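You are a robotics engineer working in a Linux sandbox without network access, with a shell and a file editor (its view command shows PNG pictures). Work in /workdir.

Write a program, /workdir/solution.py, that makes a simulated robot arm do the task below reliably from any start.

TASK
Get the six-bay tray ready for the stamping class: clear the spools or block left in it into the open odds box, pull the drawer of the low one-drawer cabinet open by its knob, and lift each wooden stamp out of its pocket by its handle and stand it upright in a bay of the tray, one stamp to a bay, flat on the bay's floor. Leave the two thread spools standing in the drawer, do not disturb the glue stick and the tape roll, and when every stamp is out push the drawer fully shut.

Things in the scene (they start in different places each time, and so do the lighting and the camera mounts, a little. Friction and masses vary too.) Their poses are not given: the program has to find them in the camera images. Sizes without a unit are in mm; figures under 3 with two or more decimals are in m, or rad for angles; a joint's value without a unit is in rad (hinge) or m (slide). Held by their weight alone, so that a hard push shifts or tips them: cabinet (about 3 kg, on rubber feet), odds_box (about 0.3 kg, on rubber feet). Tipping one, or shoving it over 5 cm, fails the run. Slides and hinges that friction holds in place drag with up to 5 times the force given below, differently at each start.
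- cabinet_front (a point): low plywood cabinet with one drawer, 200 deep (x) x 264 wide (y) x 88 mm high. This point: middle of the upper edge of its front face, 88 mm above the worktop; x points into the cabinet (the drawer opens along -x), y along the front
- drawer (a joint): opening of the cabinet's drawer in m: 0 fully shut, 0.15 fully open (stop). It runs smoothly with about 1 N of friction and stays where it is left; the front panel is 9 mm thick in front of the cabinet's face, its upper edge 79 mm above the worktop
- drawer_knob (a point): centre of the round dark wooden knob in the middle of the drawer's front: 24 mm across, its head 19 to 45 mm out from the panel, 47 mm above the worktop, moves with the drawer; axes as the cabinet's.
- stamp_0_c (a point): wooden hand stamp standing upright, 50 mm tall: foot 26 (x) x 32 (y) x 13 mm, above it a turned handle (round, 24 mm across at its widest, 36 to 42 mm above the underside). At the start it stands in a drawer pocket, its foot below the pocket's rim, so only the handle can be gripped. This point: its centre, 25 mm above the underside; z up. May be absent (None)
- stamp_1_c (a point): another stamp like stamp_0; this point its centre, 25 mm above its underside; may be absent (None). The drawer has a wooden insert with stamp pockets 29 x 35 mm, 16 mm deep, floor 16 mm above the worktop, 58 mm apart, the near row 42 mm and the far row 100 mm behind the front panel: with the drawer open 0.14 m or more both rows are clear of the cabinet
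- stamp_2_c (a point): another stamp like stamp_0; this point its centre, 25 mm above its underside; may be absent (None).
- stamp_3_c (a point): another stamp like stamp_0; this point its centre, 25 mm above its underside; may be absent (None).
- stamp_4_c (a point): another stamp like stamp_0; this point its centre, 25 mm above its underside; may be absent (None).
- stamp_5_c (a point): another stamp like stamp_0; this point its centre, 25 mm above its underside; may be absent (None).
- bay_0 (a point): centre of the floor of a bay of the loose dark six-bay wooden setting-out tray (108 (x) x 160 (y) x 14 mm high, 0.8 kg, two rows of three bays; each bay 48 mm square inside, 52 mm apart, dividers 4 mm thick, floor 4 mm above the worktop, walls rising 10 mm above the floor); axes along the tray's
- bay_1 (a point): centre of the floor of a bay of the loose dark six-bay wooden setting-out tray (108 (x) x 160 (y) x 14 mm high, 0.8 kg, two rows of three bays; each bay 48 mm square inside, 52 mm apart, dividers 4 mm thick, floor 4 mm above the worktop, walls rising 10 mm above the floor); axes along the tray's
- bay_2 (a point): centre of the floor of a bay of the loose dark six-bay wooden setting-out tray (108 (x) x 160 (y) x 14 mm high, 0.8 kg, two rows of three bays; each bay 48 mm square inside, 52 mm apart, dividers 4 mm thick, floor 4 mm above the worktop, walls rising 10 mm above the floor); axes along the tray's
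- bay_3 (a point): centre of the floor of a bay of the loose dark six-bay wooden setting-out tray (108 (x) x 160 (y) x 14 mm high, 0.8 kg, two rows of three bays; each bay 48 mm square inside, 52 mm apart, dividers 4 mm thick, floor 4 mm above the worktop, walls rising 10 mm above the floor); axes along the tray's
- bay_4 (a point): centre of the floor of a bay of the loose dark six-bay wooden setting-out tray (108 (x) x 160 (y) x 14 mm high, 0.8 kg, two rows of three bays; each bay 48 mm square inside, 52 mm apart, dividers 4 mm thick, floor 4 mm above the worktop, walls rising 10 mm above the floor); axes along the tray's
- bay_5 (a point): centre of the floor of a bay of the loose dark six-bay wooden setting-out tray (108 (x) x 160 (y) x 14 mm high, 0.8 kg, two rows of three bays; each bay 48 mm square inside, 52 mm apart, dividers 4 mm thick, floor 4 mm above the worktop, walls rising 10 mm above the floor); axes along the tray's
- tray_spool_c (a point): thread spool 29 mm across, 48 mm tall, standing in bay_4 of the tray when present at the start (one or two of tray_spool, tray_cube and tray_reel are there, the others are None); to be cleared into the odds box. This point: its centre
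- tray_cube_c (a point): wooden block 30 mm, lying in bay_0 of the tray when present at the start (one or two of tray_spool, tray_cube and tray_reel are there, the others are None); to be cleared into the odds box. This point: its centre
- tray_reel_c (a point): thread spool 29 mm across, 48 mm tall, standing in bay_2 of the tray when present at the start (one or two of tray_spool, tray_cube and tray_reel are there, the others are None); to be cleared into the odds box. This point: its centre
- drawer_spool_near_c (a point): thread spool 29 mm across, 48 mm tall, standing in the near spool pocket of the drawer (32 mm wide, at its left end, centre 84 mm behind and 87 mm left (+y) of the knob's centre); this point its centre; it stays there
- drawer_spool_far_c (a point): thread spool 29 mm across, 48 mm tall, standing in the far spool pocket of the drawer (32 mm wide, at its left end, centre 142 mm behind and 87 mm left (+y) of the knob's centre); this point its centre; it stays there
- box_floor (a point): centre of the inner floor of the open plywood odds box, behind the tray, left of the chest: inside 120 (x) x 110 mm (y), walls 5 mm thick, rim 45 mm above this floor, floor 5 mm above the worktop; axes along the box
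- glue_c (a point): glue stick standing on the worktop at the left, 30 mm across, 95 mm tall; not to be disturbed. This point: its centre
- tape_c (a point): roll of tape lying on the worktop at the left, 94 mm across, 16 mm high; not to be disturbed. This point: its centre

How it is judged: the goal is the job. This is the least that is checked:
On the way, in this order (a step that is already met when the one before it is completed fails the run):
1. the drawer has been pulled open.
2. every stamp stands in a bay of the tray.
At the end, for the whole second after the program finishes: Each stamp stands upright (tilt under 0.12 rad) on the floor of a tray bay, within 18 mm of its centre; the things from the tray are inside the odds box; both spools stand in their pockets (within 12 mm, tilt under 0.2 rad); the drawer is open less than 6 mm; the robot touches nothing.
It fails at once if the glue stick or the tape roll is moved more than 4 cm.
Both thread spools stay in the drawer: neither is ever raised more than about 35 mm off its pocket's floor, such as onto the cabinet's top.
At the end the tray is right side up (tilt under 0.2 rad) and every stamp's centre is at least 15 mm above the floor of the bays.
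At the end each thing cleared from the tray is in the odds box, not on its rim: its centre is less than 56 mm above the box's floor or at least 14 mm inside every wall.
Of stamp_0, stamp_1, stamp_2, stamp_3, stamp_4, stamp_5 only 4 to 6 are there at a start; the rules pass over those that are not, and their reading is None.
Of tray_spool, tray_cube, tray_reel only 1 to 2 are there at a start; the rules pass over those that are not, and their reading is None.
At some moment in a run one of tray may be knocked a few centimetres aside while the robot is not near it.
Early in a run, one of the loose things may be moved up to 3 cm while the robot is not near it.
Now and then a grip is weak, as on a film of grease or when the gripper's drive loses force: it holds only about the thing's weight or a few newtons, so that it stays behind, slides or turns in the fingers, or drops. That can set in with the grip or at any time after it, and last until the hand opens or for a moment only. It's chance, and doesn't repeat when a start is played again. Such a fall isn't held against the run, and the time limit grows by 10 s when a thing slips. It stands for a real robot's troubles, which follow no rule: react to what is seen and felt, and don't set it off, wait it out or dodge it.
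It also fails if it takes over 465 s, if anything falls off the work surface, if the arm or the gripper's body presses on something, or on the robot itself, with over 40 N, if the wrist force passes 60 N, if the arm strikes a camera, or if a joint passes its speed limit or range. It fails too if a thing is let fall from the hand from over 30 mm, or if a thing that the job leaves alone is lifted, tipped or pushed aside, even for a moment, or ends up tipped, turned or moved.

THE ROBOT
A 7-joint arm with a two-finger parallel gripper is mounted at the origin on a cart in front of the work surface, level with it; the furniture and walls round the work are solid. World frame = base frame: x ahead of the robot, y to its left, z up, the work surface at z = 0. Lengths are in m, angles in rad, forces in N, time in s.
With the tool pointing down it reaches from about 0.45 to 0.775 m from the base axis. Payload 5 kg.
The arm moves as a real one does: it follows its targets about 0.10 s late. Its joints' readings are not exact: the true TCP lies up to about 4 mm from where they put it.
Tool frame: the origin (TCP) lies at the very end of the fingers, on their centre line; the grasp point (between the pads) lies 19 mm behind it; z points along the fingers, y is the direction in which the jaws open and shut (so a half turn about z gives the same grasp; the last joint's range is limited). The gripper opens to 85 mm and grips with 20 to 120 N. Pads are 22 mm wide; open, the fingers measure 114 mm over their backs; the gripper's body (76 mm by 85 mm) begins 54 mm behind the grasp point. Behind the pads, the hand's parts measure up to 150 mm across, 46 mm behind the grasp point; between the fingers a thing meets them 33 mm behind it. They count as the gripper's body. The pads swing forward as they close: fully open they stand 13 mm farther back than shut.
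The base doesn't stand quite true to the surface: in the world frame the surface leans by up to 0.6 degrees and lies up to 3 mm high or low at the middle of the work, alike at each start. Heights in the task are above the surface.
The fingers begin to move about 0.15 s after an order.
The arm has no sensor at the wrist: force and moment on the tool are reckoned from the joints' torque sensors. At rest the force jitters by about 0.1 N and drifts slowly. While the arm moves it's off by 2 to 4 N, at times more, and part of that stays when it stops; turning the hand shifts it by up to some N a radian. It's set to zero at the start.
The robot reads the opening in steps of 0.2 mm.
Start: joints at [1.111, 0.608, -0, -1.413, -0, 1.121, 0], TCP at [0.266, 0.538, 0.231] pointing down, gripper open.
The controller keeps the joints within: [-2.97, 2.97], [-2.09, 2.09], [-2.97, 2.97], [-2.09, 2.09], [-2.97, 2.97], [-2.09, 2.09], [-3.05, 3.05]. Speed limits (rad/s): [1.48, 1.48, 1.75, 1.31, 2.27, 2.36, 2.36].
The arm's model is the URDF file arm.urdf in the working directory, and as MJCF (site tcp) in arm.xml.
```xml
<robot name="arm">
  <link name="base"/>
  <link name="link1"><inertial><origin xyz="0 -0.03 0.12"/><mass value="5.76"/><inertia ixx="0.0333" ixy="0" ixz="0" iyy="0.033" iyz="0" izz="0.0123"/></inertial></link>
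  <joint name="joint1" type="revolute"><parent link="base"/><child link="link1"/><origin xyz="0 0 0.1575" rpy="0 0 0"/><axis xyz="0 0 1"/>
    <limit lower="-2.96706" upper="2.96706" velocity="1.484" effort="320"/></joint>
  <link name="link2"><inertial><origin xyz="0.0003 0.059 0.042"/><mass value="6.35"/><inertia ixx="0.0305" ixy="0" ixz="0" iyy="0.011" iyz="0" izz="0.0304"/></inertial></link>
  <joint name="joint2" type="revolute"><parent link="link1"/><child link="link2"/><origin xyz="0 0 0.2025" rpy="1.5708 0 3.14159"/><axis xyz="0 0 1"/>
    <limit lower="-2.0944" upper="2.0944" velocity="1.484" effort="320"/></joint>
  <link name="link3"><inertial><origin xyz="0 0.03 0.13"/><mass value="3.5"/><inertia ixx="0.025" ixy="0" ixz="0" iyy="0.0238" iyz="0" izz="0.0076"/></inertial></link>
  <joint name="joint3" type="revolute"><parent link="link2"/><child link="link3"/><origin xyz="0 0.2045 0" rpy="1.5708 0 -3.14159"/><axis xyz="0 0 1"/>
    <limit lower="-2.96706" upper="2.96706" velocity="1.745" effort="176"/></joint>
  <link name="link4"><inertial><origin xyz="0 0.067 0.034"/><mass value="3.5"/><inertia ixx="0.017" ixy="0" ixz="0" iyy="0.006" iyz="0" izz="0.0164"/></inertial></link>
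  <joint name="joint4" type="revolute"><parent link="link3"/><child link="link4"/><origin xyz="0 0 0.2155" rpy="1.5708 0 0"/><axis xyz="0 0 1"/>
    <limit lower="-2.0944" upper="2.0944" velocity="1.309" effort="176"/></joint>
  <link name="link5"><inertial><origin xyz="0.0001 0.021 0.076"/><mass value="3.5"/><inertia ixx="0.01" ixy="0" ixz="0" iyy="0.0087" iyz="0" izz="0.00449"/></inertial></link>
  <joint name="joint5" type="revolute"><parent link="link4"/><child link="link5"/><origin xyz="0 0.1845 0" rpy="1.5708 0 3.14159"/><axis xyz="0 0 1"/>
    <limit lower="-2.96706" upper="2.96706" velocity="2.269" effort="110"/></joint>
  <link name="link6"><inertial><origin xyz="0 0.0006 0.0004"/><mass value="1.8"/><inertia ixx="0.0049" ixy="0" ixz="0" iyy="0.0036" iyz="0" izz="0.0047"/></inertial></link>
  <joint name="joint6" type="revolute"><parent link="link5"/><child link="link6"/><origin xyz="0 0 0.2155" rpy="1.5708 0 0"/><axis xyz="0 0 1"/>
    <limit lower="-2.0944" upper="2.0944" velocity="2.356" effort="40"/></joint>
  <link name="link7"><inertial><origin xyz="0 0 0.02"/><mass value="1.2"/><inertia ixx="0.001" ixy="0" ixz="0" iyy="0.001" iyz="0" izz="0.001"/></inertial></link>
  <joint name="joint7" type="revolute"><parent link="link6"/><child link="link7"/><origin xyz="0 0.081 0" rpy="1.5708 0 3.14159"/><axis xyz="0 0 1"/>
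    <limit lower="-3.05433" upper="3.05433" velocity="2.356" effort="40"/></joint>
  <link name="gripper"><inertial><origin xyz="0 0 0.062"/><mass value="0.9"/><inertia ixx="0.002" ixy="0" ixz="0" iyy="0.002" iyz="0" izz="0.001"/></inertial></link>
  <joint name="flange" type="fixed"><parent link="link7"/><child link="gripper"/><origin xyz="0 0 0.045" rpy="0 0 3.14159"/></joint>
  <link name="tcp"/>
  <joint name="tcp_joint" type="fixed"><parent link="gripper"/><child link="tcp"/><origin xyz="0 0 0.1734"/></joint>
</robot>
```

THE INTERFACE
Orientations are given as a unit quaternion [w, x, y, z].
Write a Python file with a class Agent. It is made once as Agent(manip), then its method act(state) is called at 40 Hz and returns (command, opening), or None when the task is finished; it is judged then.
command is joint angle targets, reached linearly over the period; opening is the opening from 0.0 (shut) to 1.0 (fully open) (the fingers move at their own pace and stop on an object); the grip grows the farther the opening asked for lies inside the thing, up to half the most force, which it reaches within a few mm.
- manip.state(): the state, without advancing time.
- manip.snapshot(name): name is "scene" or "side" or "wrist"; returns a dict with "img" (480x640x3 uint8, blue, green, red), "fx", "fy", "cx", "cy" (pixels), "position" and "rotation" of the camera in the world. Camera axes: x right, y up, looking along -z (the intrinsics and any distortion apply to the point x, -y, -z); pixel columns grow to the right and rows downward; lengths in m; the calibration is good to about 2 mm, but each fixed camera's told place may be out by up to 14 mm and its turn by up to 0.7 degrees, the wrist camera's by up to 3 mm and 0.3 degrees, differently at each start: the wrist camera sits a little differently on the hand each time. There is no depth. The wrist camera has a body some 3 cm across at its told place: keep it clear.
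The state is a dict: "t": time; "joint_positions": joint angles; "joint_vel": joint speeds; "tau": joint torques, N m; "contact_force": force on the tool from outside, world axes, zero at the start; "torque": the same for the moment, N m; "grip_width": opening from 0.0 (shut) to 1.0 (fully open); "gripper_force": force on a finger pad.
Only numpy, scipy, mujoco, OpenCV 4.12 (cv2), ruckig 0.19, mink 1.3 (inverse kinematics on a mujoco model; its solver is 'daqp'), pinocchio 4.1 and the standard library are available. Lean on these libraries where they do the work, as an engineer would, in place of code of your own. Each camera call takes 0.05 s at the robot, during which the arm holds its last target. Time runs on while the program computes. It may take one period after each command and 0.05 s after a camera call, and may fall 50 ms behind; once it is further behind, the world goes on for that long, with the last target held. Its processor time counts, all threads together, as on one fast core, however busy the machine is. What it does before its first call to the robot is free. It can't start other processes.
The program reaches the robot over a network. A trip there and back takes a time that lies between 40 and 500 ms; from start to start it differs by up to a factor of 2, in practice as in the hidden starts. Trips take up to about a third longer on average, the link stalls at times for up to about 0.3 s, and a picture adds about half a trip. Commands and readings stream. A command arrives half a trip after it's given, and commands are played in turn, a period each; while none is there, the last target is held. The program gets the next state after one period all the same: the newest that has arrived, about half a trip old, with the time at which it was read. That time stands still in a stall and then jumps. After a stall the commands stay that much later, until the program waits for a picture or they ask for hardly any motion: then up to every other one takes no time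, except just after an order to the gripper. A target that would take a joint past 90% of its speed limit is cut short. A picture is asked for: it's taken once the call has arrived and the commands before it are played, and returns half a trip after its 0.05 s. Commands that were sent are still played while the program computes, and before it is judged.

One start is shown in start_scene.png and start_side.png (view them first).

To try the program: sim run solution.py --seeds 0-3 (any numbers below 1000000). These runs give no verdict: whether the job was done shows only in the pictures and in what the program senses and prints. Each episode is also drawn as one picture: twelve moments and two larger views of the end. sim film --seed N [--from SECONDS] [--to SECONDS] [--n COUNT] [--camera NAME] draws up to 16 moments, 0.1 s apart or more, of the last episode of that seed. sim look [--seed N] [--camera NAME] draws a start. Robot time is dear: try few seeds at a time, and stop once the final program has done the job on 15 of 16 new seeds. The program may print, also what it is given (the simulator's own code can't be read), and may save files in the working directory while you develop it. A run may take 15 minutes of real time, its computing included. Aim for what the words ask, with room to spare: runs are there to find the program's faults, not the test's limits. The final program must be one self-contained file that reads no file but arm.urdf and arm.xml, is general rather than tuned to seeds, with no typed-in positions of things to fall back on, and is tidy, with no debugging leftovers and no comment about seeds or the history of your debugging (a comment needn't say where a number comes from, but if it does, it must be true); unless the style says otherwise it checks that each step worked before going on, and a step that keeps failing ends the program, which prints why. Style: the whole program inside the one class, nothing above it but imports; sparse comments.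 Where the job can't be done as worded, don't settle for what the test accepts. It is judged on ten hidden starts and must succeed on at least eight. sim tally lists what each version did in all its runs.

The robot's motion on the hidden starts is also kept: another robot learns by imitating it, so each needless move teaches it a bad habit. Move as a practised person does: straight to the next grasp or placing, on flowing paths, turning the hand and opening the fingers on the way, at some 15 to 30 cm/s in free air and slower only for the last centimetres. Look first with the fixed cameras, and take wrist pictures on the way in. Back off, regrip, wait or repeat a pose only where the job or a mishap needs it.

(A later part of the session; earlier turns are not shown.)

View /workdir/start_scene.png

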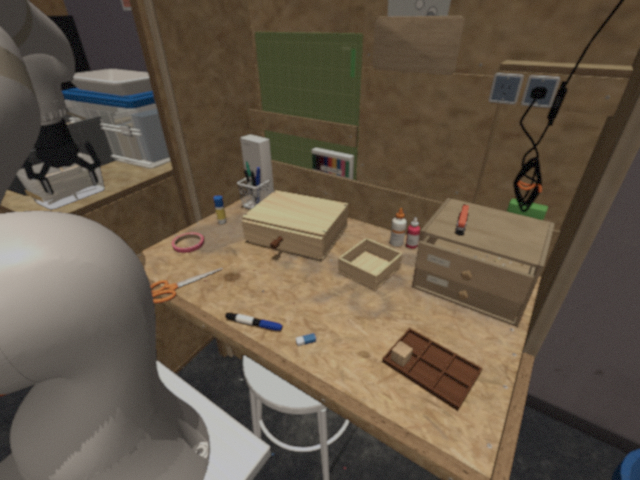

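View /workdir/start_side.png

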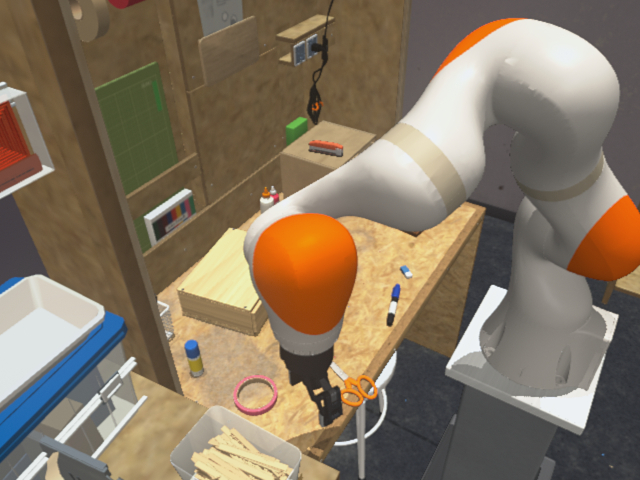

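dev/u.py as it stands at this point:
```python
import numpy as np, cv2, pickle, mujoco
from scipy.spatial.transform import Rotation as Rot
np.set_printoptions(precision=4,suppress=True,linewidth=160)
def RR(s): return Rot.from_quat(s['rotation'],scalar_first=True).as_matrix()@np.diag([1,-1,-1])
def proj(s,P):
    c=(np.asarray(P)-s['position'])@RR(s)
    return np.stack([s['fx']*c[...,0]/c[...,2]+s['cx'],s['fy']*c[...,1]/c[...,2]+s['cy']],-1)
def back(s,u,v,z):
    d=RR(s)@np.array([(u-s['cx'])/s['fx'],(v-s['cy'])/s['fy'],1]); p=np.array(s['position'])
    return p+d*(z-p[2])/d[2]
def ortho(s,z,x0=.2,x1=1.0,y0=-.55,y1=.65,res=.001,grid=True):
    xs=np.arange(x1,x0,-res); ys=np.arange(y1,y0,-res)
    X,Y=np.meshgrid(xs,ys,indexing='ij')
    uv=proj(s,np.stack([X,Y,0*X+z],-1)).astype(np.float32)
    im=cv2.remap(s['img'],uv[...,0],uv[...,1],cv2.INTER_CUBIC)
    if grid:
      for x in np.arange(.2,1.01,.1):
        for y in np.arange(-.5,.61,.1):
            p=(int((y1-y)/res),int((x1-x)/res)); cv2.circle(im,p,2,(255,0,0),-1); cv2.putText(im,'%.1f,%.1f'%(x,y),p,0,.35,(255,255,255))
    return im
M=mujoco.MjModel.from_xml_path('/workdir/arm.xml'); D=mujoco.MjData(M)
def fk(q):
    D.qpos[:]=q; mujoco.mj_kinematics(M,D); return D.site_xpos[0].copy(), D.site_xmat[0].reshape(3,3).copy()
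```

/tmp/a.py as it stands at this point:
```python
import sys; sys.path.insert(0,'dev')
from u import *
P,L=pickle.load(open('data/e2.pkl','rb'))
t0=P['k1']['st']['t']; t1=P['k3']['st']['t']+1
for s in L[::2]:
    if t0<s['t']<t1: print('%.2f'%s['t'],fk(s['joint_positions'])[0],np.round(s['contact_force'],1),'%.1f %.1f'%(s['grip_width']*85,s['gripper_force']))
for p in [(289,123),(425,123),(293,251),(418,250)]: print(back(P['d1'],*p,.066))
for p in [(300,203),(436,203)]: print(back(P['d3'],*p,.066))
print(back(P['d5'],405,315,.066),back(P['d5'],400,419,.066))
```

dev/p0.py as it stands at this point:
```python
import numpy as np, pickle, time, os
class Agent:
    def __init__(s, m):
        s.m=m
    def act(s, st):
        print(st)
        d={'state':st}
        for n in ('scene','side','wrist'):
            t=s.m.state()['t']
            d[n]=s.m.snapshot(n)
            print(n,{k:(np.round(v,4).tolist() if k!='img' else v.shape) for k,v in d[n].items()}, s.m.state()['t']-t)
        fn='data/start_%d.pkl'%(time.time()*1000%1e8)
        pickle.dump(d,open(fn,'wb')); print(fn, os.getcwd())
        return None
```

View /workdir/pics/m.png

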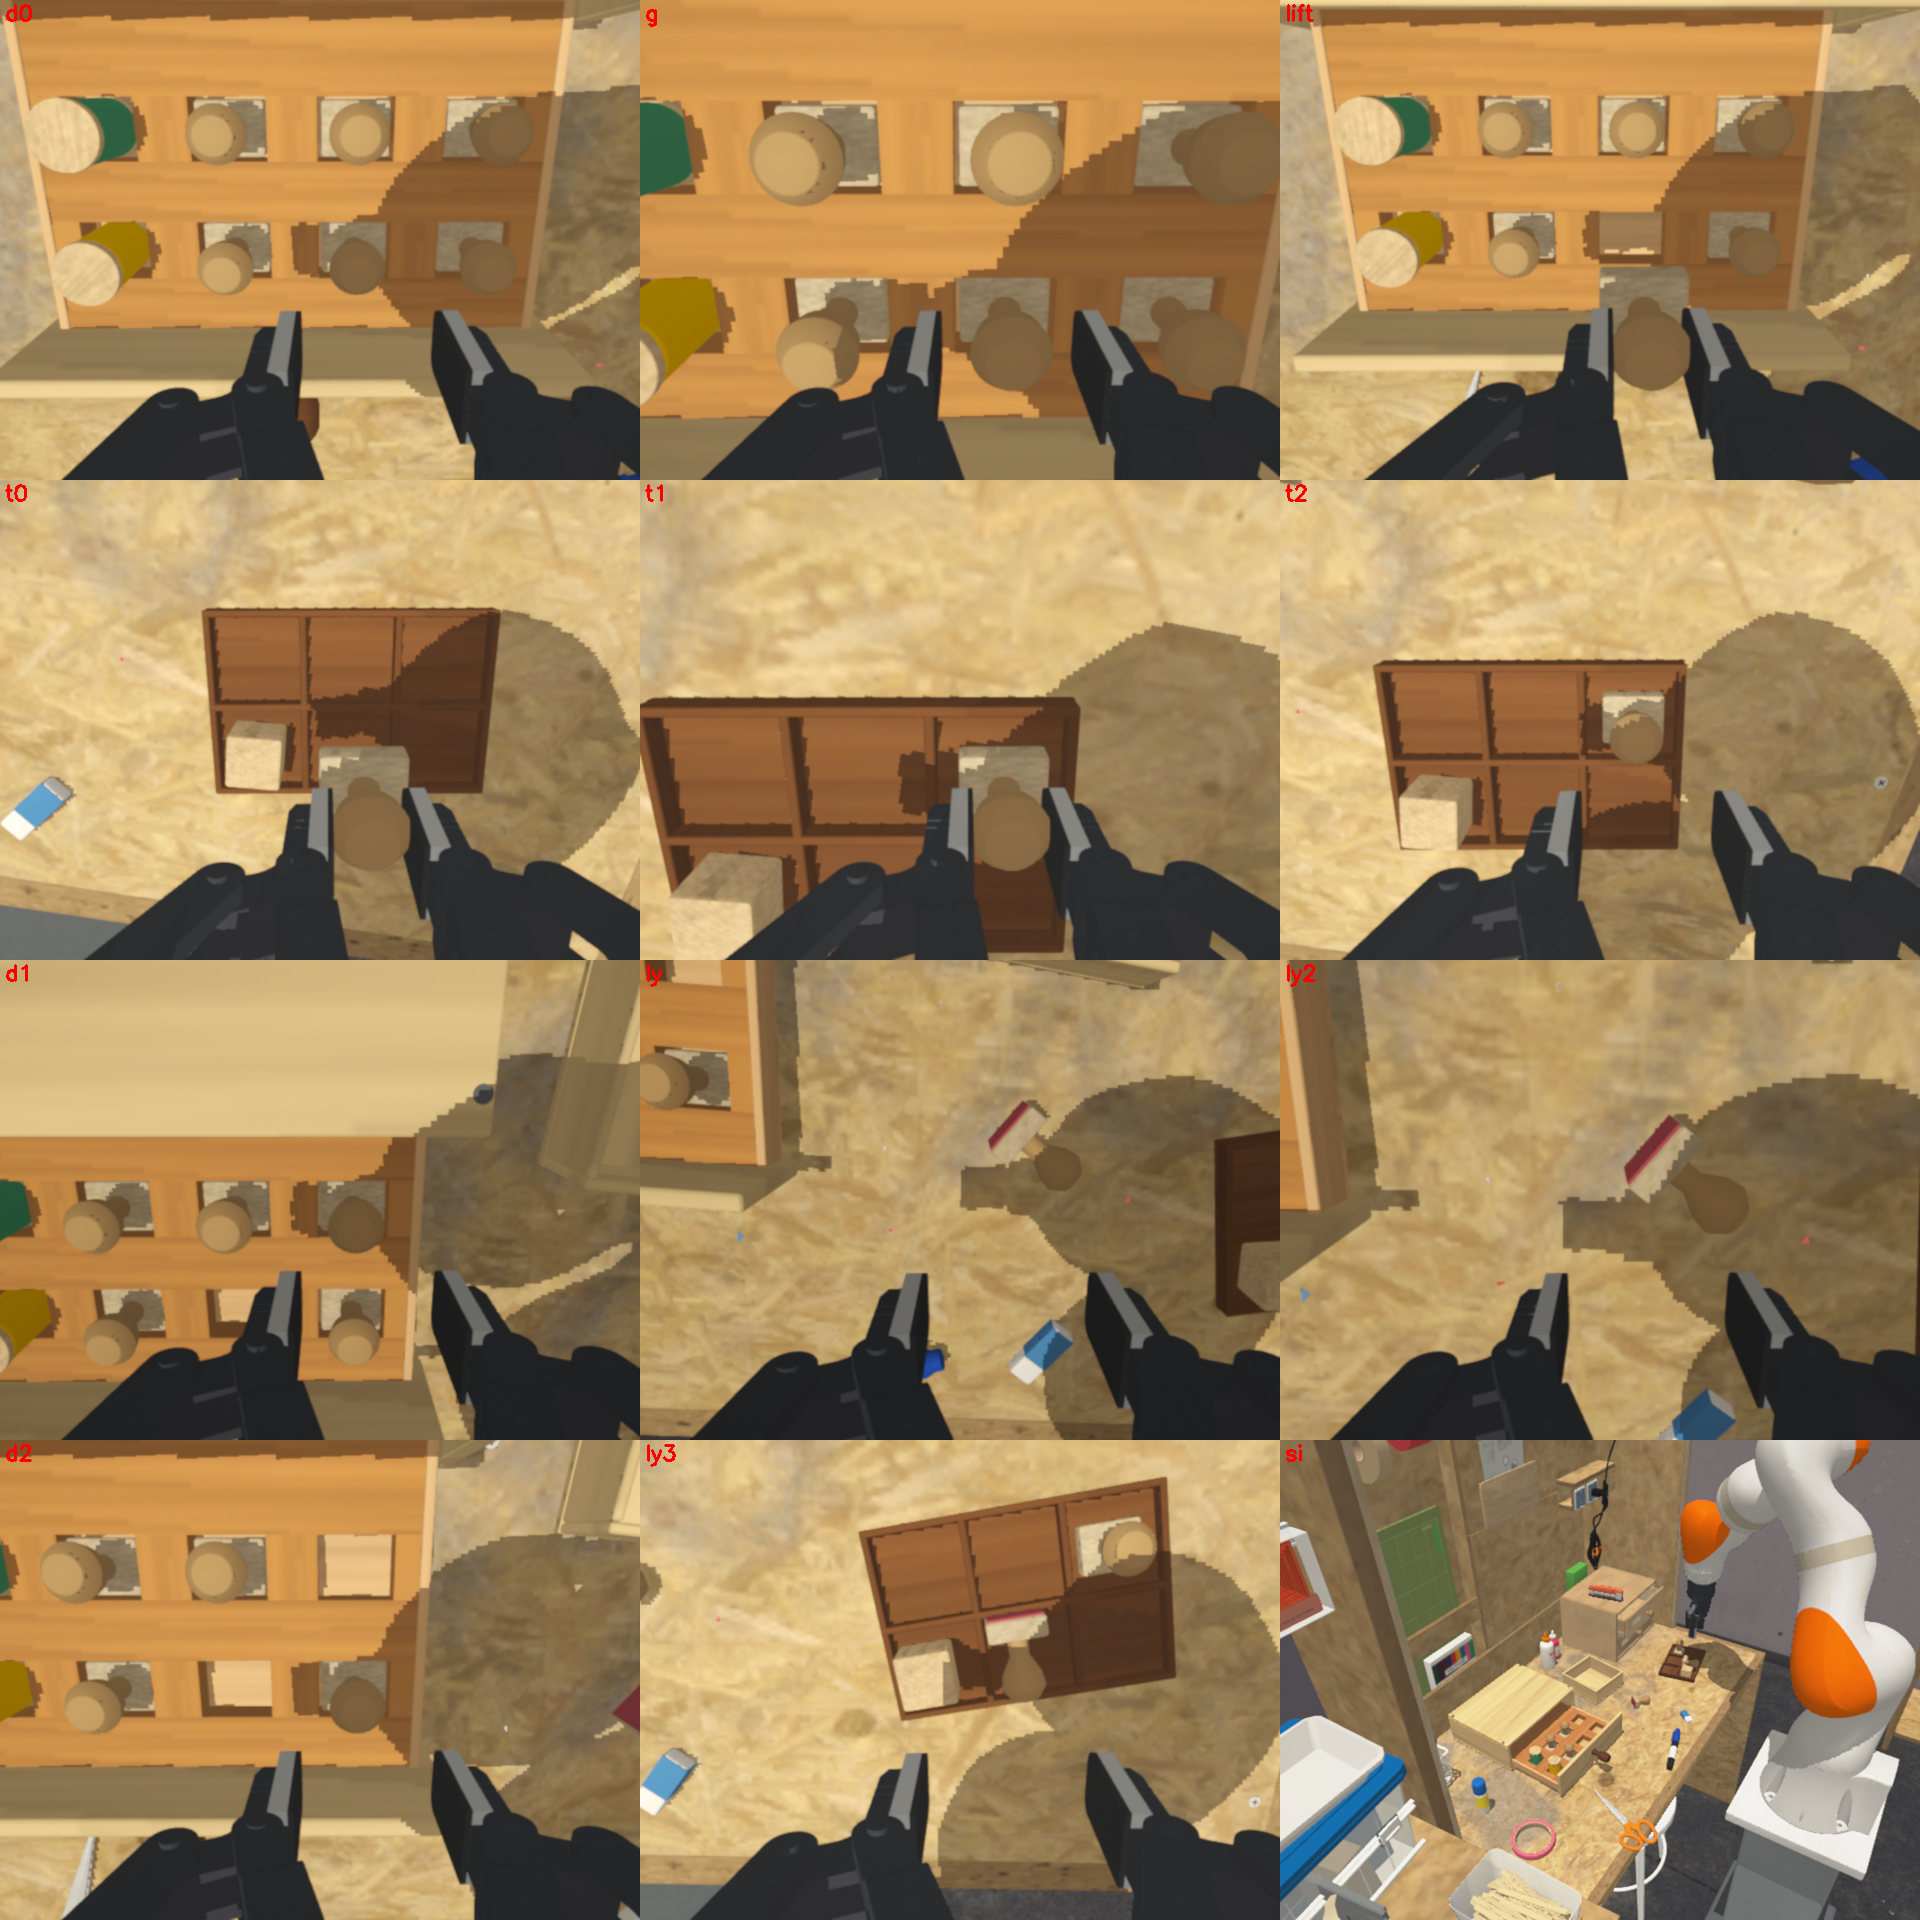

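```bash
cd /workdir; cat >> dev/u.py <<'E'
def chrom(img,s=1.0):
    f=np.log(cv2.GaussianBlur(img.astype(np.float32),(0,0),s)+1)
    return f[...,2]-f[...,1], f[...,1]-f[...,0]
E
cat > /tmp/a.py <<'E'
import sys; sys.path.insert(0,'dev')
from u import *
P,L=pickle.load(open('data/e3.pkl','rb')); P1,_=pickle.load(open('data/e1.pkl','rb')); P.update(P1)
for i in range(4):
    d=pickle.load(open(f'data/s{i}.pkl','rb')); P['S%d'%i]=d['scene']; P['W%d'%i]=d['wrist']
for n,k,u,v,r in [('handle lit','d0',358,135,10),('handle sh','d0',358,268,12),('handle side','g',195,160,4),('handle held','t0',372,350,20),('handle ly','ly2',440,245,14),('insert','d0',290,190,20),('insert sh','d0',460,190,20),('foot','g',325,130,6),('foot sh','g',330,295,8),('foot ly','ly2',385,205,5),('pocket','d2',358,125,15),('pocket sh','lift',350,235,10),('table','t0',300,60,50),('table sh','t0',570,250,40),('stain','cab',295,295,12),('grey','cab',60,130,30),('tray','t0',260,170,20),('tray sh','t0',450,270,20),('cube','t0',252,285,15),('cube side','t1',100,385,8),('spooltop','d0',65,135,18),('yel','d0',125,240,7),('green','d0',118,120,7),('knob','cab2',339,160,12),('knob sh','cab3',337,272,12),('cab','d1',200,80,50),('cab sh','cab3',580,160,30),('boxfloor','box',340,120,30),('sole','ly2',372,185,2),('sole','d2',632,272,4),('finger','d0',250,440,10),
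 ('S table','S0',300,290,15),('S tray','S0',452,385,4),('S knob','S0',275,243,1),('S cab','S0',295,210,8),('S cube','S0',403,349,2),('S table','S1',300,290,15),('S table','S2',300,290,15),('S table','S3',300,290,15),('W','W0',540,270,30),('W','W1',540,270,30),('W','W2',540,270,30),('W','W3',540,270,30)]:
    a,b=chrom(P[k]['img']); sl=np.s_[v-r:v+r+1,u-r:u+r+1]
    print('%-12s rg %.3f±%.3f gb %.3f±%.3f'%(n,a[sl].mean(),a[sl].std(),b[sl].mean(),b[sl].std()),P[k]['img'][sl].mean((0,1)).round())
ims=[]
for k in ('d0','ly2','ly3','S0'):
    a,b=chrom(P[k]['img'])
    ims.append(np.hstack([cv2.applyColorMap(np.clip(a/.6*255,0,255).astype(np.uint8),cv2.COLORMAP_TURBO),cv2.applyColorMap(np.clip(b/.8*255,0,255).astype(np.uint8),cv2.COLORMAP_TURBO)]))
cv2.imwrite('pics/m.png',np.vstack(ims[:3]))
z=lambda k,x,y:cv2.resize(P[k]['img'][y:y+150,x:x+200],None,fx=4,fy=4,interpolation=cv2.INTER_CUBIC)
cv2.imwrite('pics/o.png',np.vstack([np.hstack([z('ly2',310,140),z('ly3',280,140)]),np.hstack([z('t0',270,250),z('d0',270,290)])]))
E
python /tmp/a.py
```

View /workdir/pics/m.png

View /workdir/pics/o.png

```text
handle lit   rg 0.206±0.003 gb 0.447±0.007 [107. 168. 207.]
handle sh    rg 0.249±0.004 gb 0.457±0.009 [ 63. 100. 129.]
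handle side  rg 0.239±0.001 gb 0.461±0.003 [ 75. 120. 152.]
handle held  rg 0.244±0.005 gb 0.451±0.008 [ 67. 106. 136.]
handle ly    rg 0.264±0.003 gb 0.478±0.010 [ 51.  84. 109.]
insert       rg 0.331±0.005 gb 0.649±0.011 [ 81. 157. 219.]
insert sh    rg 0.399±0.003 gb 0.626±0.011 [ 48.  91. 136.]
foot         rg 0.107±0.007 gb 0.239±0.012 [154. 195. 217.]
foot sh      rg 0.135±0.004 gb 0.274±0.007 [ 91. 120. 137.]
foot ly      rg 0.123±0.007 gb 0.261±0.014 [126. 164. 186.]
pocket       rg 0.196±0.004 gb 0.367±0.007 [132. 191. 233.]
pocket sh    rg 0.251±0.003 gb 0.404±0.005 [ 81. 122. 157.]
table        rg 0.148±0.019 gb 0.357±0.042 [132. 188. 218.]
table sh     rg 0.185±0.012 gb 0.402±0.018 [ 80. 120. 144.]
stain        rg 0.257±0.021 gb 0.540±0.047 [ 59. 101. 131.]
grey         rg 0.138±0.015 gb 0.266±0.035 [106. 139. 159.]
tray         rg 0.436±0.008 gb 0.561±0.014 [ 56.  99. 154.]
tray sh      rg 0.434±0.009 gb 0.461±0.010 [32. 52. 80.]
cube         rg 0.132±0.003 gb 0.287±0.005 [157. 209. 239.]
cube side    rg 0.174±0.005 gb 0.336±0.006 [ 93. 130. 155.]
spooltop     rg 0.139±0.004 gb 0.305±0.009 [151. 206. 237.]
yel          rg 0.276±0.003 gb 4.797±0.005 [  0. 120. 159.]
green        rg -0.738±0.009 gb 0.405±0.009 [64. 96. 45.]
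knob         rg 0.487±0.007 gb 0.591±0.021 [ 34.  62. 101.]
knob sh      rg 0.480±0.009 gb 0.526±0.024 [18. 32. 52.]
cab          rg 0.137±0.003 gb 0.357±0.006 [132. 189. 217.]
cab sh       rg 0.186±0.004 gb 0.420±0.007 [ 66. 101. 122.]
boxfloor     rg 0.133±0.002 gb 0.352±0.004 [137. 195. 223.]
sole         rg 0.861±0.002 gb -0.047±0.001 [ 49.  47. 112.]
sole         rg 0.836±0.003 gb -0.047±0.003 [ 49.  47. 110.]
finger       rg -0.040±0.008 gb -0.044±0.004 [43. 41. 40.]
S table      rg 0.158±0.010 gb 0.271±0.016 [110. 145. 170.]
S tray       rg 0.162±0.006 gb 0.298±0.006 [110. 149. 175.]
S knob       rg 0.176±0.003 gb 0.288±0.006 [ 75. 101. 121.]
S cab        rg 0.137±0.007 gb 0.253±0.007 [125. 161. 185.]
S cube       rg 0.352±0.006 gb 0.337±0.010 [49. 70. 99.]
S table      rg 0.188±0.012 gb 0.319±0.017 [ 99. 137. 165.]
S table      rg 0.168±0.012 gb 0.276±0.022 [110. 145. 172.]
S table      rg 0.161±0.011 gb 0.278±0.016 [106. 141. 165.]
W            rg 0.148±0.013 gb 0.387±0.027 [132. 195. 226.]
W            rg 0.241±0.099 gb 0.398±0.142 [125. 187. 237.]
W            rg 0.159±0.013 gb 0.417±0.028 [131. 199. 233.]
W            rg 0.177±0.091 gb 0.380±0.113 [131. 192. 229.]
```

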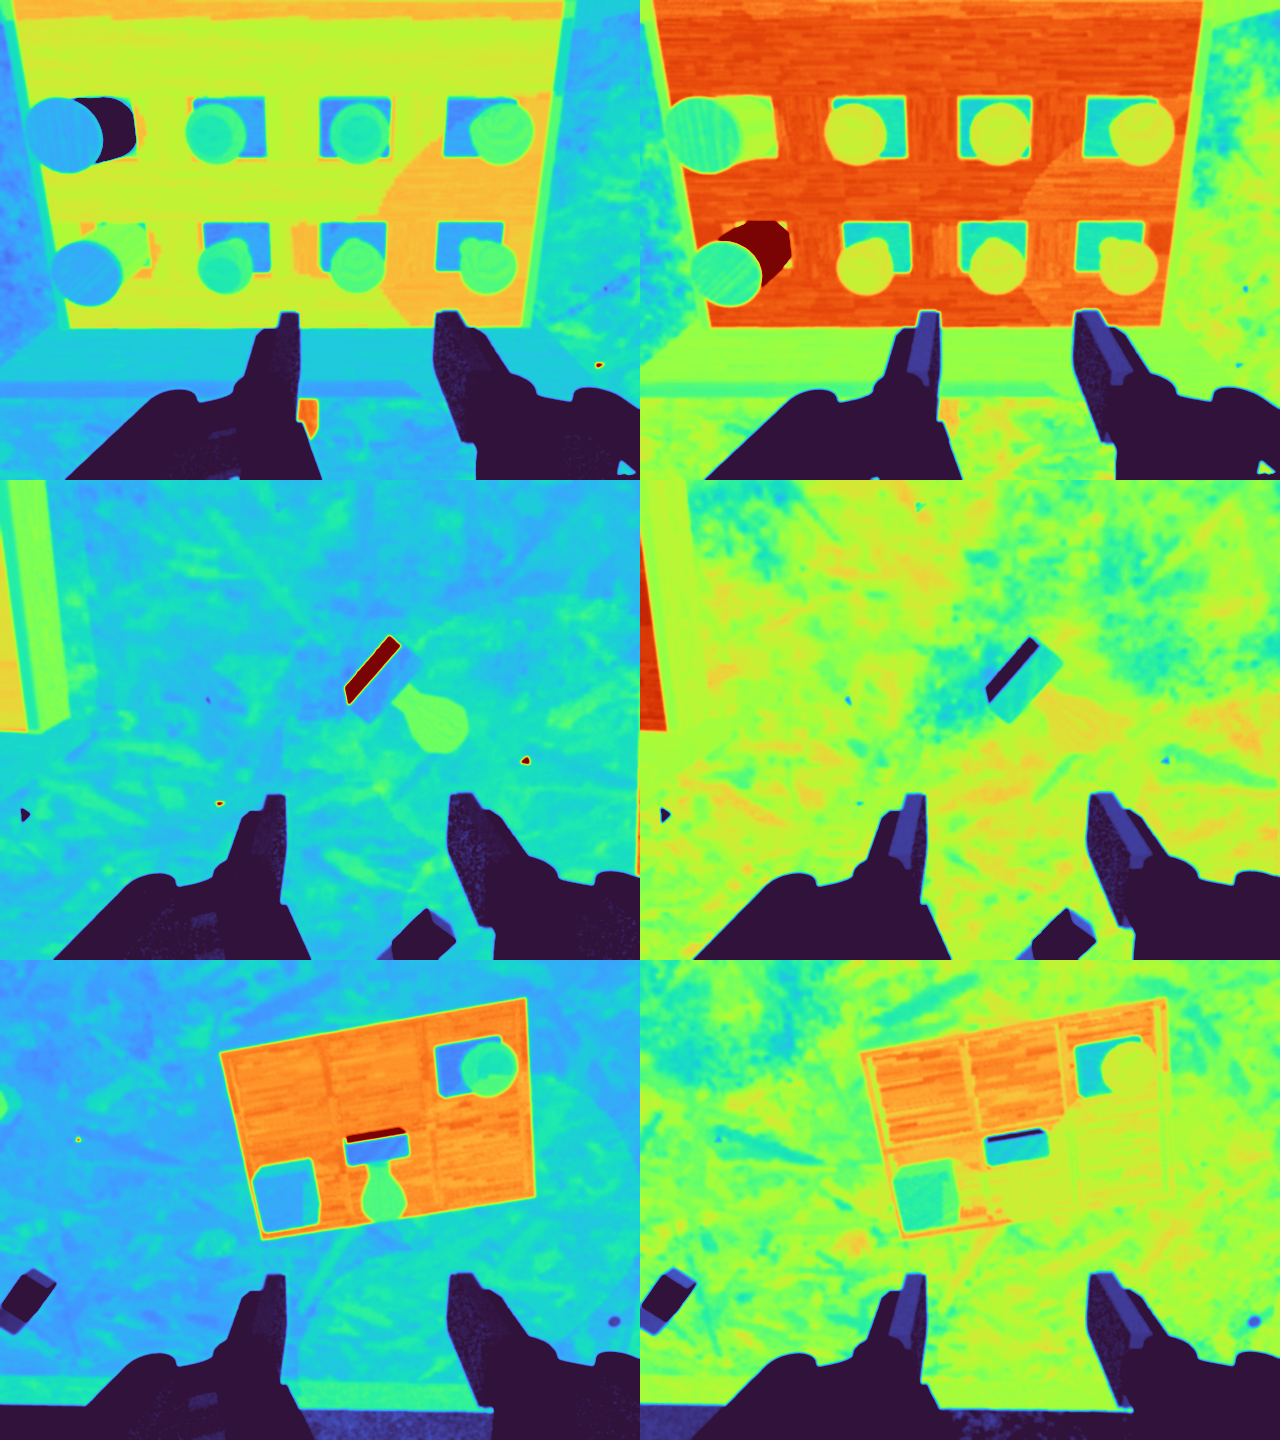

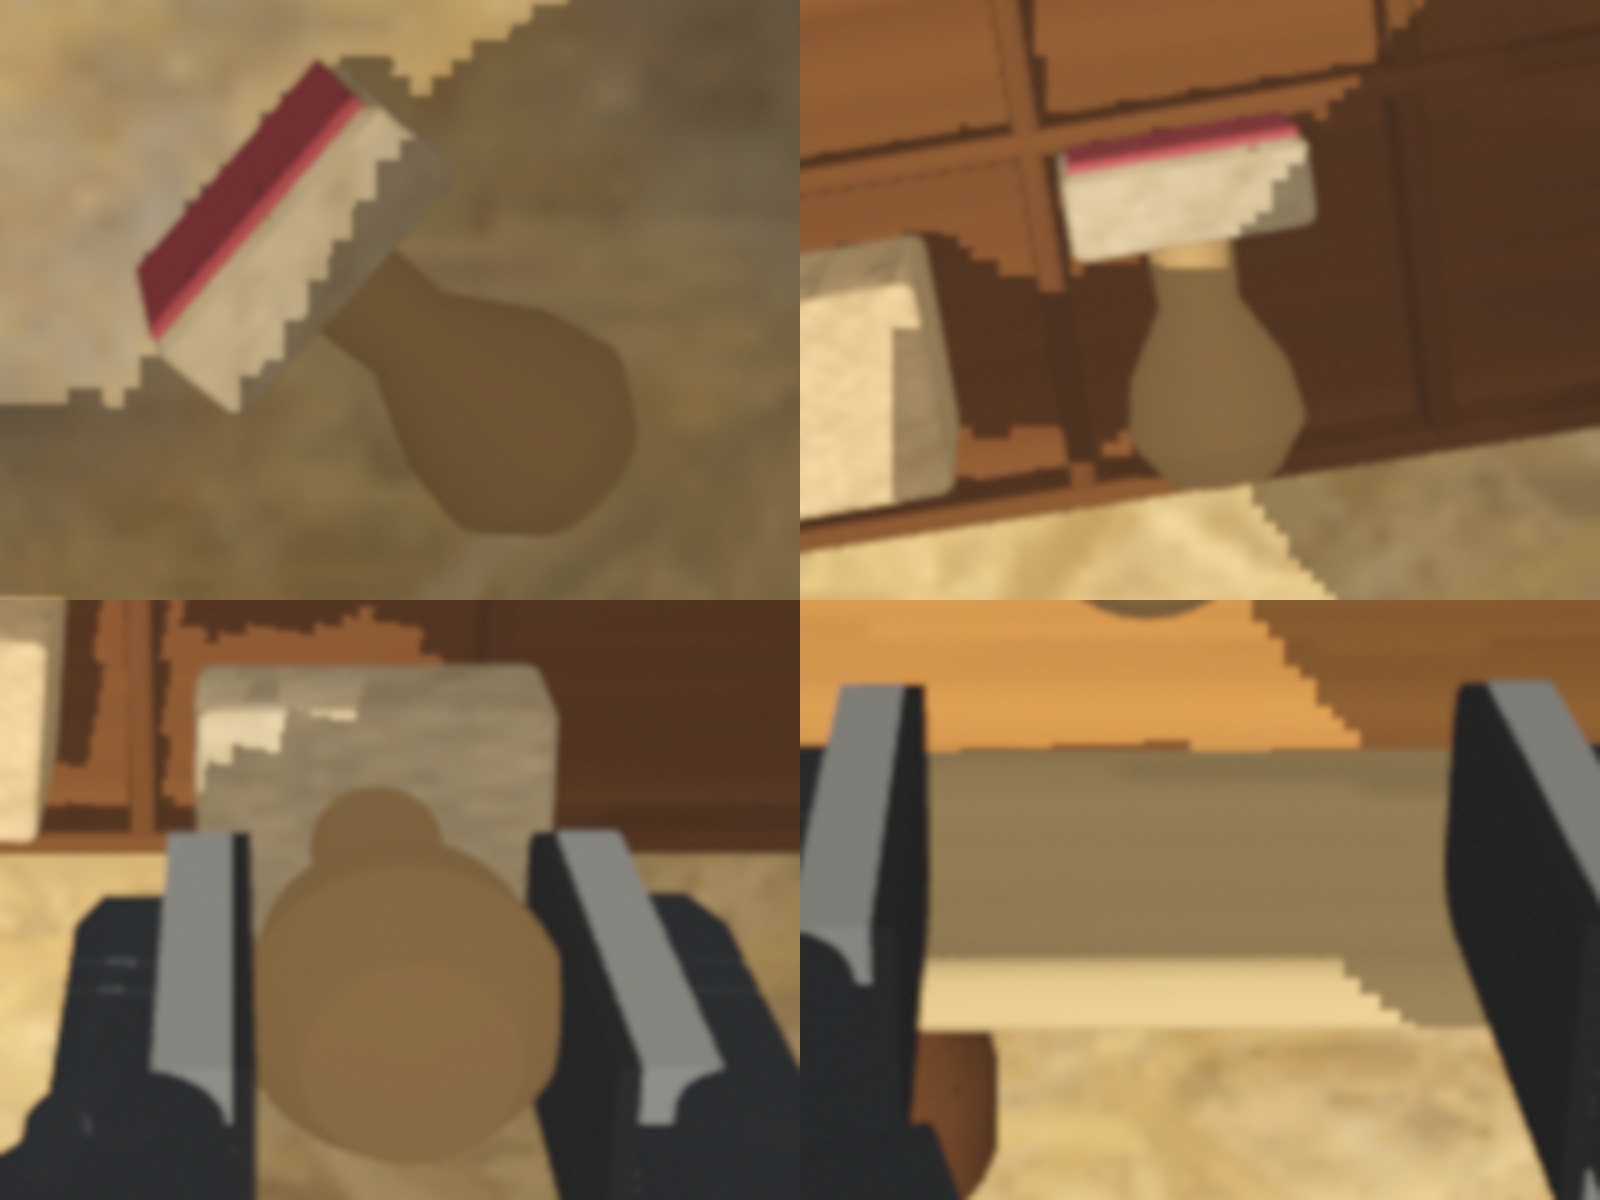

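```bash
cd /workdir; sed -i "s/('scene','side','wrist')/('scene','wrist')/; /print(st)/d; /print(n,/d" dev/p0.py; sim run dev/p0.py --seeds 4-15 | awk '/^seed.*ran/{s=$2; sub(":","",s)} /data\/start/{system("mv "$1" data/s"s".pkl")}'
cat > /tmp/a.py <<'E'
import sys,time; sys.path.insert(0,'dev')
from u import *
def rect(s,size,z,c,span,res,yaws,gap):
    lum=np.log(s['img'][...,1].astype(np.float32)+8)
    K=np.array([[s['fx'],0,s['cx']],[0,s['fy'],s['cy']],[0,0,1]]); R=RR(s)
    h=np.round(np.array(size)/2/res).astype(int); n=np.round(np.array(span)/res).astype(int); g=int(round(gap/res)); m=n+h+g
    out=[]
    for a in yaws:
        A=Rot.from_euler('z',a).as_matrix()*res; o=np.r_[c,z]-A[:,:2]@m
        H=K@R.T@np.c_[A[:,1],A[:,0],o-s['position']]
        im=cv2.warpPerspective(lum,H,(2*m[1]+1,2*m[0]+1),flags=cv2.INTER_LINEAR|cv2.WARP_INVERSE_MAP,borderMode=cv2.BORDER_REPLICATE)
        sc=0
        for ax in (0,1):
            k=(2*h[1],1) if ax==0 else (1,2*h[0])
            r=np.maximum(*[cv2.blur(np.clip(im-np.roll(im,d,ax),-.12,.12),k) for d in (g,-g)])
            r=np.sqrt(np.maximum(r,0)/.12)
            sc=sc+np.roll(r,h[ax],ax)+np.roll(r,-h[ax],ax)
        sc=sc[h[0]+g:-h[0]-g,h[1]+g:-h[1]-g]/4
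        i=np.unravel_index(sc.argmax(),sc.shape)
        out.append((sc[i],*(c+A[:2,:2]@(i-n)),a))
    return np.array(max(out))
ims=[]
for i in range(16):
    s=pickle.load(open(f'data/s{i}.pkl','rb'))['scene']; t=time.time()
    im=s['img'].copy()
    res=[]
    for size,z in (((.125,.115),.05),((.19,.254),.088)):
        r=rect(s,size,z,np.array([.62,0]),(.2,.4),.003,np.arange(-.6,.61,.05),.009); res.append(r)
        c=np.array([[1,1,0],[1,-1,0],[-1,-1,0],[-1,1,0]])*np.r_[size,0]/2@Rot.from_euler('z',r[3]).as_matrix().T+[r[1],r[2],z]
        cv2.polylines(im,[proj(s,c).round().astype(np.int32)],True,(255,0,0))
    a,b=chrom(s['img']); a=a/(1-s['img'][...,2]/565)
    print(i,*res,'%.2f'%(time.time()-t),np.median(a[270:310,250:330]).round(3),np.median(b[270:310,250:330]).round(3))
    im[a>np.median(a[270:310,250:330])+.12]=(0,255,0)
    ims.append(im[150:440,120:540])
cv2.imwrite('pics/m.png',np.vstack([np.hstack(ims[i:i+4]) for i in range(0,16,4)]))
E
python /tmp/a.py
```

View /workdir/pics/m.png

```text
0 [ 0.9928  0.6546 -0.072  -0.15  ] [ 0.9924  0.7463  0.1829 -0.05  ] 0.09 0.226 0.273
1 [ 0.9869  0.65   -0.111   0.    ] [0.9997 0.727  0.2421 0.2   ] 0.07 0.266 0.323
2 [ 0.9969  0.6277 -0.0731 -0.1   ] [ 0.9999  0.6988  0.1943 -0.05  ] 0.07 0.242 0.281
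3 [ 0.9955  0.65   -0.102   0.    ] [0.9871 0.6835 0.1782 0.1   ] 0.08 0.227 0.28
4 [ 0.9882  0.653  -0.081   0.    ] [ 1.      0.7475  0.2069 -0.05  ] 0.07 0.249 0.288
5 [ 0.9855  0.6348 -0.0638 -0.05  ] [0.9997 0.7377 0.2282 0.05  ] 0.07 0.256 0.283
6 [ 0.9962  0.6684 -0.0916  0.1   ] [0.9866 0.7416 0.2103 0.05  ] 0.07 0.237 0.261
7 [ 0.9885  0.6409 -0.0925 -0.1   ] [1.    0.725 0.231 0.   ] 0.07 0.229 0.268
8 [ 0.9923  0.6515 -0.0917 -0.05  ] [0.9973 0.7262 0.2406 0.15  ] 0.07 0.283 0.308
9 [ 0.9911  0.6328 -0.0827 -0.1   ] [0.9945 0.7537 0.1992 0.15  ] 0.07 0.236 0.264
10 [ 0.9883  0.6591 -0.059  -0.05  ] [0.9606 0.776  0.192  0.    ] 0.07 0.263 0.307
11 [ 0.9683  0.641  -0.087   0.    ] [ 0.984   0.6745  0.1895 -0.05  ] 0.08 0.255 0.302
12 [ 0.9884  0.656  -0.075   0.    ] [0.9971 0.701  0.234  0.    ] 0.07 0.223 0.276
13 [ 0.9874  0.6597 -0.0654  0.1   ] [0.9946 0.752  0.237  0.    ] 0.07 0.228 0.277
14 [ 0.9875  0.6457 -0.0706 -0.15  ] [0.9509 0.749  0.2106 0.15  ] 0.07 0.235 0.291
15 [ 0.9749  0.6367 -0.0767  0.1   ] [ 0.9998  0.7363  0.2225 -0.05  ] 0.07 0.242 0.278
```

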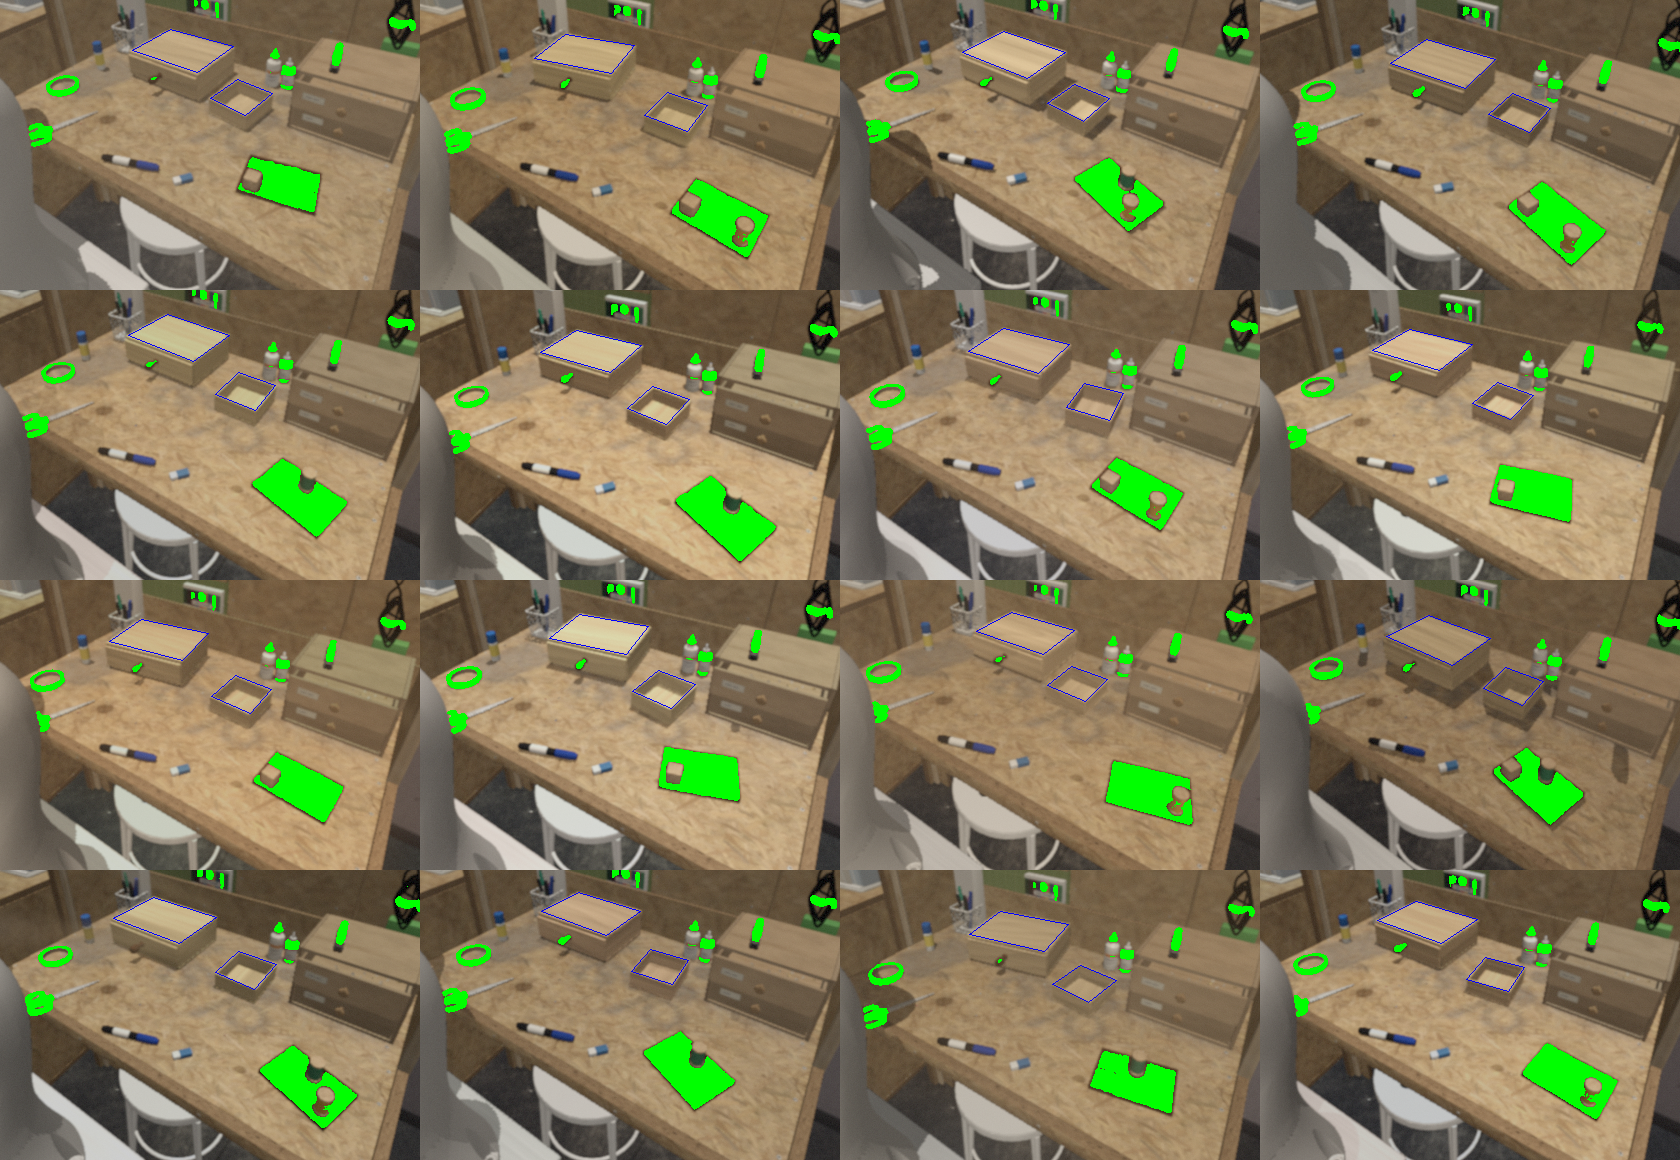

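```bash
cd /workdir; cat > /tmp/a.py <<'E'
import sys,time; sys.path.insert(0,'dev')
from u import *
E1,E2,E3=[pickle.load(open(f'data/e{i}.pkl','rb'))[0] for i in (1,2,3)]
A=Rot.from_euler('z',-.06).as_matrix(); k=np.array([.4493,.196,0])
loc=lambda p:(p-k)@A
def cross(a,th):
    i=np.nonzero((a[:-1]>th)!=(a[1:]>th))[0]; return i+(th-a[i])/(a[i+1]-a[i])
for s,v in ((E2['d1'],60),(E2['d2'],120),(E3['d0'],60),(E3['d1'],200),(E3['d2'],60),(E3['ly'],30),(E3['ly2'],130)):
    a,b=chrom(s['img']); print('insert y',[loc(back(s,u,v,.032))[1].round(4) for u in cross(b[v],.53)][:4], 'wall',[loc(back(s,u,v,.032))[1].round(4) for u in cross(a[v]/(1-s['img'][v,:,2]/565),.29)][:4], 'cam',loc(s['position']))
for s,u in ((E2['d1'],230),(E2['d2'],170),(E3['d0'],170),(E2['d0'],220)):
    a,b=chrom(s['img']); print('insert x',[loc(back(s,u,v,.032))[0].round(4) for v in cross(b[:,u],.53)][:3])
def tool(s):
    p,R=fk(s['st']['joint_positions']); t=dict(s); t['position']=R.T@(s['position']-p); t['rotation']=Rot.from_matrix(R.T@RR(s)@np.diag([1,-1,-1])).as_quat(scalar_first=True); return t
for s in (E1['cab'],E3['ly'],E3['d0'],E1['box'],E1['tray'],E3['t0']):
    a,b=chrom(s['img'],.5); m=(b<.15)&(a<.1)&(a>-.2); m[:290]=0; t=tool(s); o=[]
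    for sl in (np.s_[150:365],np.s_[365:600]):
        v=np.nonzero(m[:,sl].sum(1)>10)[0][0]; us=np.nonzero(m[v+2,sl])[0]+sl.start
        for u in (us[0]-.5,us[-1]+.5):
            d=back(t,u,v-.5,0)-t['position']; o.append((t['position']+d*(.011-t['position'][0])/d[0])[1:]*1000)
    print(round(s['st']['grip_width']*85,1),np.round(o,1).tolist())
s=E1['cab2']; a,b=chrom(s['img']); k=np.array([.595,.1872,0])
for v in range(88,194,7):
    c=cross(a[v,280:400],.33)+280
    if len(c)==2: p,q=[loc(back(s,u,v,.047)) for u in c]; print('knob',((p+q)/2)[:2]*1000,(p-q)[1]*1000)
s=E3['ly2']
o=ortho(s,.0125,.47,.55,-.12,-.02,.0001,False); cv2.imwrite('pics/o.png',o)
E
python /tmp/a.py
```

View /workdir/pics/o.png

```text
insert y [np.float64(0.1157), np.float64(-0.1156)] wall [np.float64(0.1206), np.float64(-0.1207)] cam [0.1549 0.0117 0.2721]
insert y [np.float64(0.1159), np.float64(-0.1155)] wall [np.float64(0.1207), np.float64(-0.1209)] cam [ 0.1849 -0.0183  0.2421]
insert y [np.float64(0.1156), np.float64(-0.1159)] wall [np.float64(0.1205), np.float64(-0.1209)] cam [ 0.1589 -0.0173  0.2521]
insert y [np.float64(-0.1157)] wall [np.float64(-0.1208)] cam [ 0.2169 -0.0753  0.2521]
insert y [np.float64(-0.1162)] wall [np.float64(-0.1213)] cam [ 0.1589 -0.0753  0.2521]
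insert y [np.float64(-0.1179)] wall [np.float64(-0.1312), np.float64(-0.2023), np.float64(-0.2052)] cam [ 0.1085 -0.2268  0.271 ]
insert y [np.float64(-0.1181)] wall [np.float64(-0.1349), np.float64(-0.2155), np.float64(-0.2172)] cam [ 0.1095 -0.2281  0.2021]
insert x [np.float64(0.0407)]
insert x [np.float64(0.1866), np.float64(0.0411)]
insert x [np.float64(0.0411)]
insert x [np.float64(0.0406)]
85.1 [[-42.3, -21.1], [-39.5, -21.1], [40.1, -22.9], [47.9, -22.9]]
51.0 [[-32.6, -13.9], [-26.7, -13.7], [22.1, -11.3], [29.3, -11.0]]
42.5 [[-26.4, -13.0], [-20.8, -13.0], [20.3, -12.4], [27.2, -12.4]]
42.5 [[-26.5, -12.9], [-20.5, -12.9], [20.3, -12.3], [26.9, -12.3]]
23.8 [[-17.3, -10.9], [-11.8, -10.9], [11.6, -10.2], [18.3, -10.3]]
22.5 [[-17.0, -10.2], [-10.9, -10.2], [10.7, -10.2], [17.7, -10.3]]
knob [29.6985 -0.2017] 14.98606128570636
knob [26.7845  0.0363] 11.4342735131882
knob [23.8517  0.1777] 11.068586243059205
knob [20.9022  0.1858] 11.124994789026367
knob [17.9305  0.1442] 11.185279297525094
knob [14.9108  0.4781] 14.552317314055836
knob [11.8768  0.6199] 18.76352537078031
knob [8.8363 0.436 ] 21.199762440440146
knob [5.7635 0.3488] 22.66640234277958
knob [2.6647 0.2466] 23.155167644937023
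knob [-0.4687  0.2696] 23.00811793817055
knob [-3.631   0.3161] 23.120552537639824
knob [-6.8347  0.5865] 22.966102854784204
knob [-10.0239   0.1443] 21.261963631165216
knob [-13.2592  -0.0069] 16.83194525087621
```

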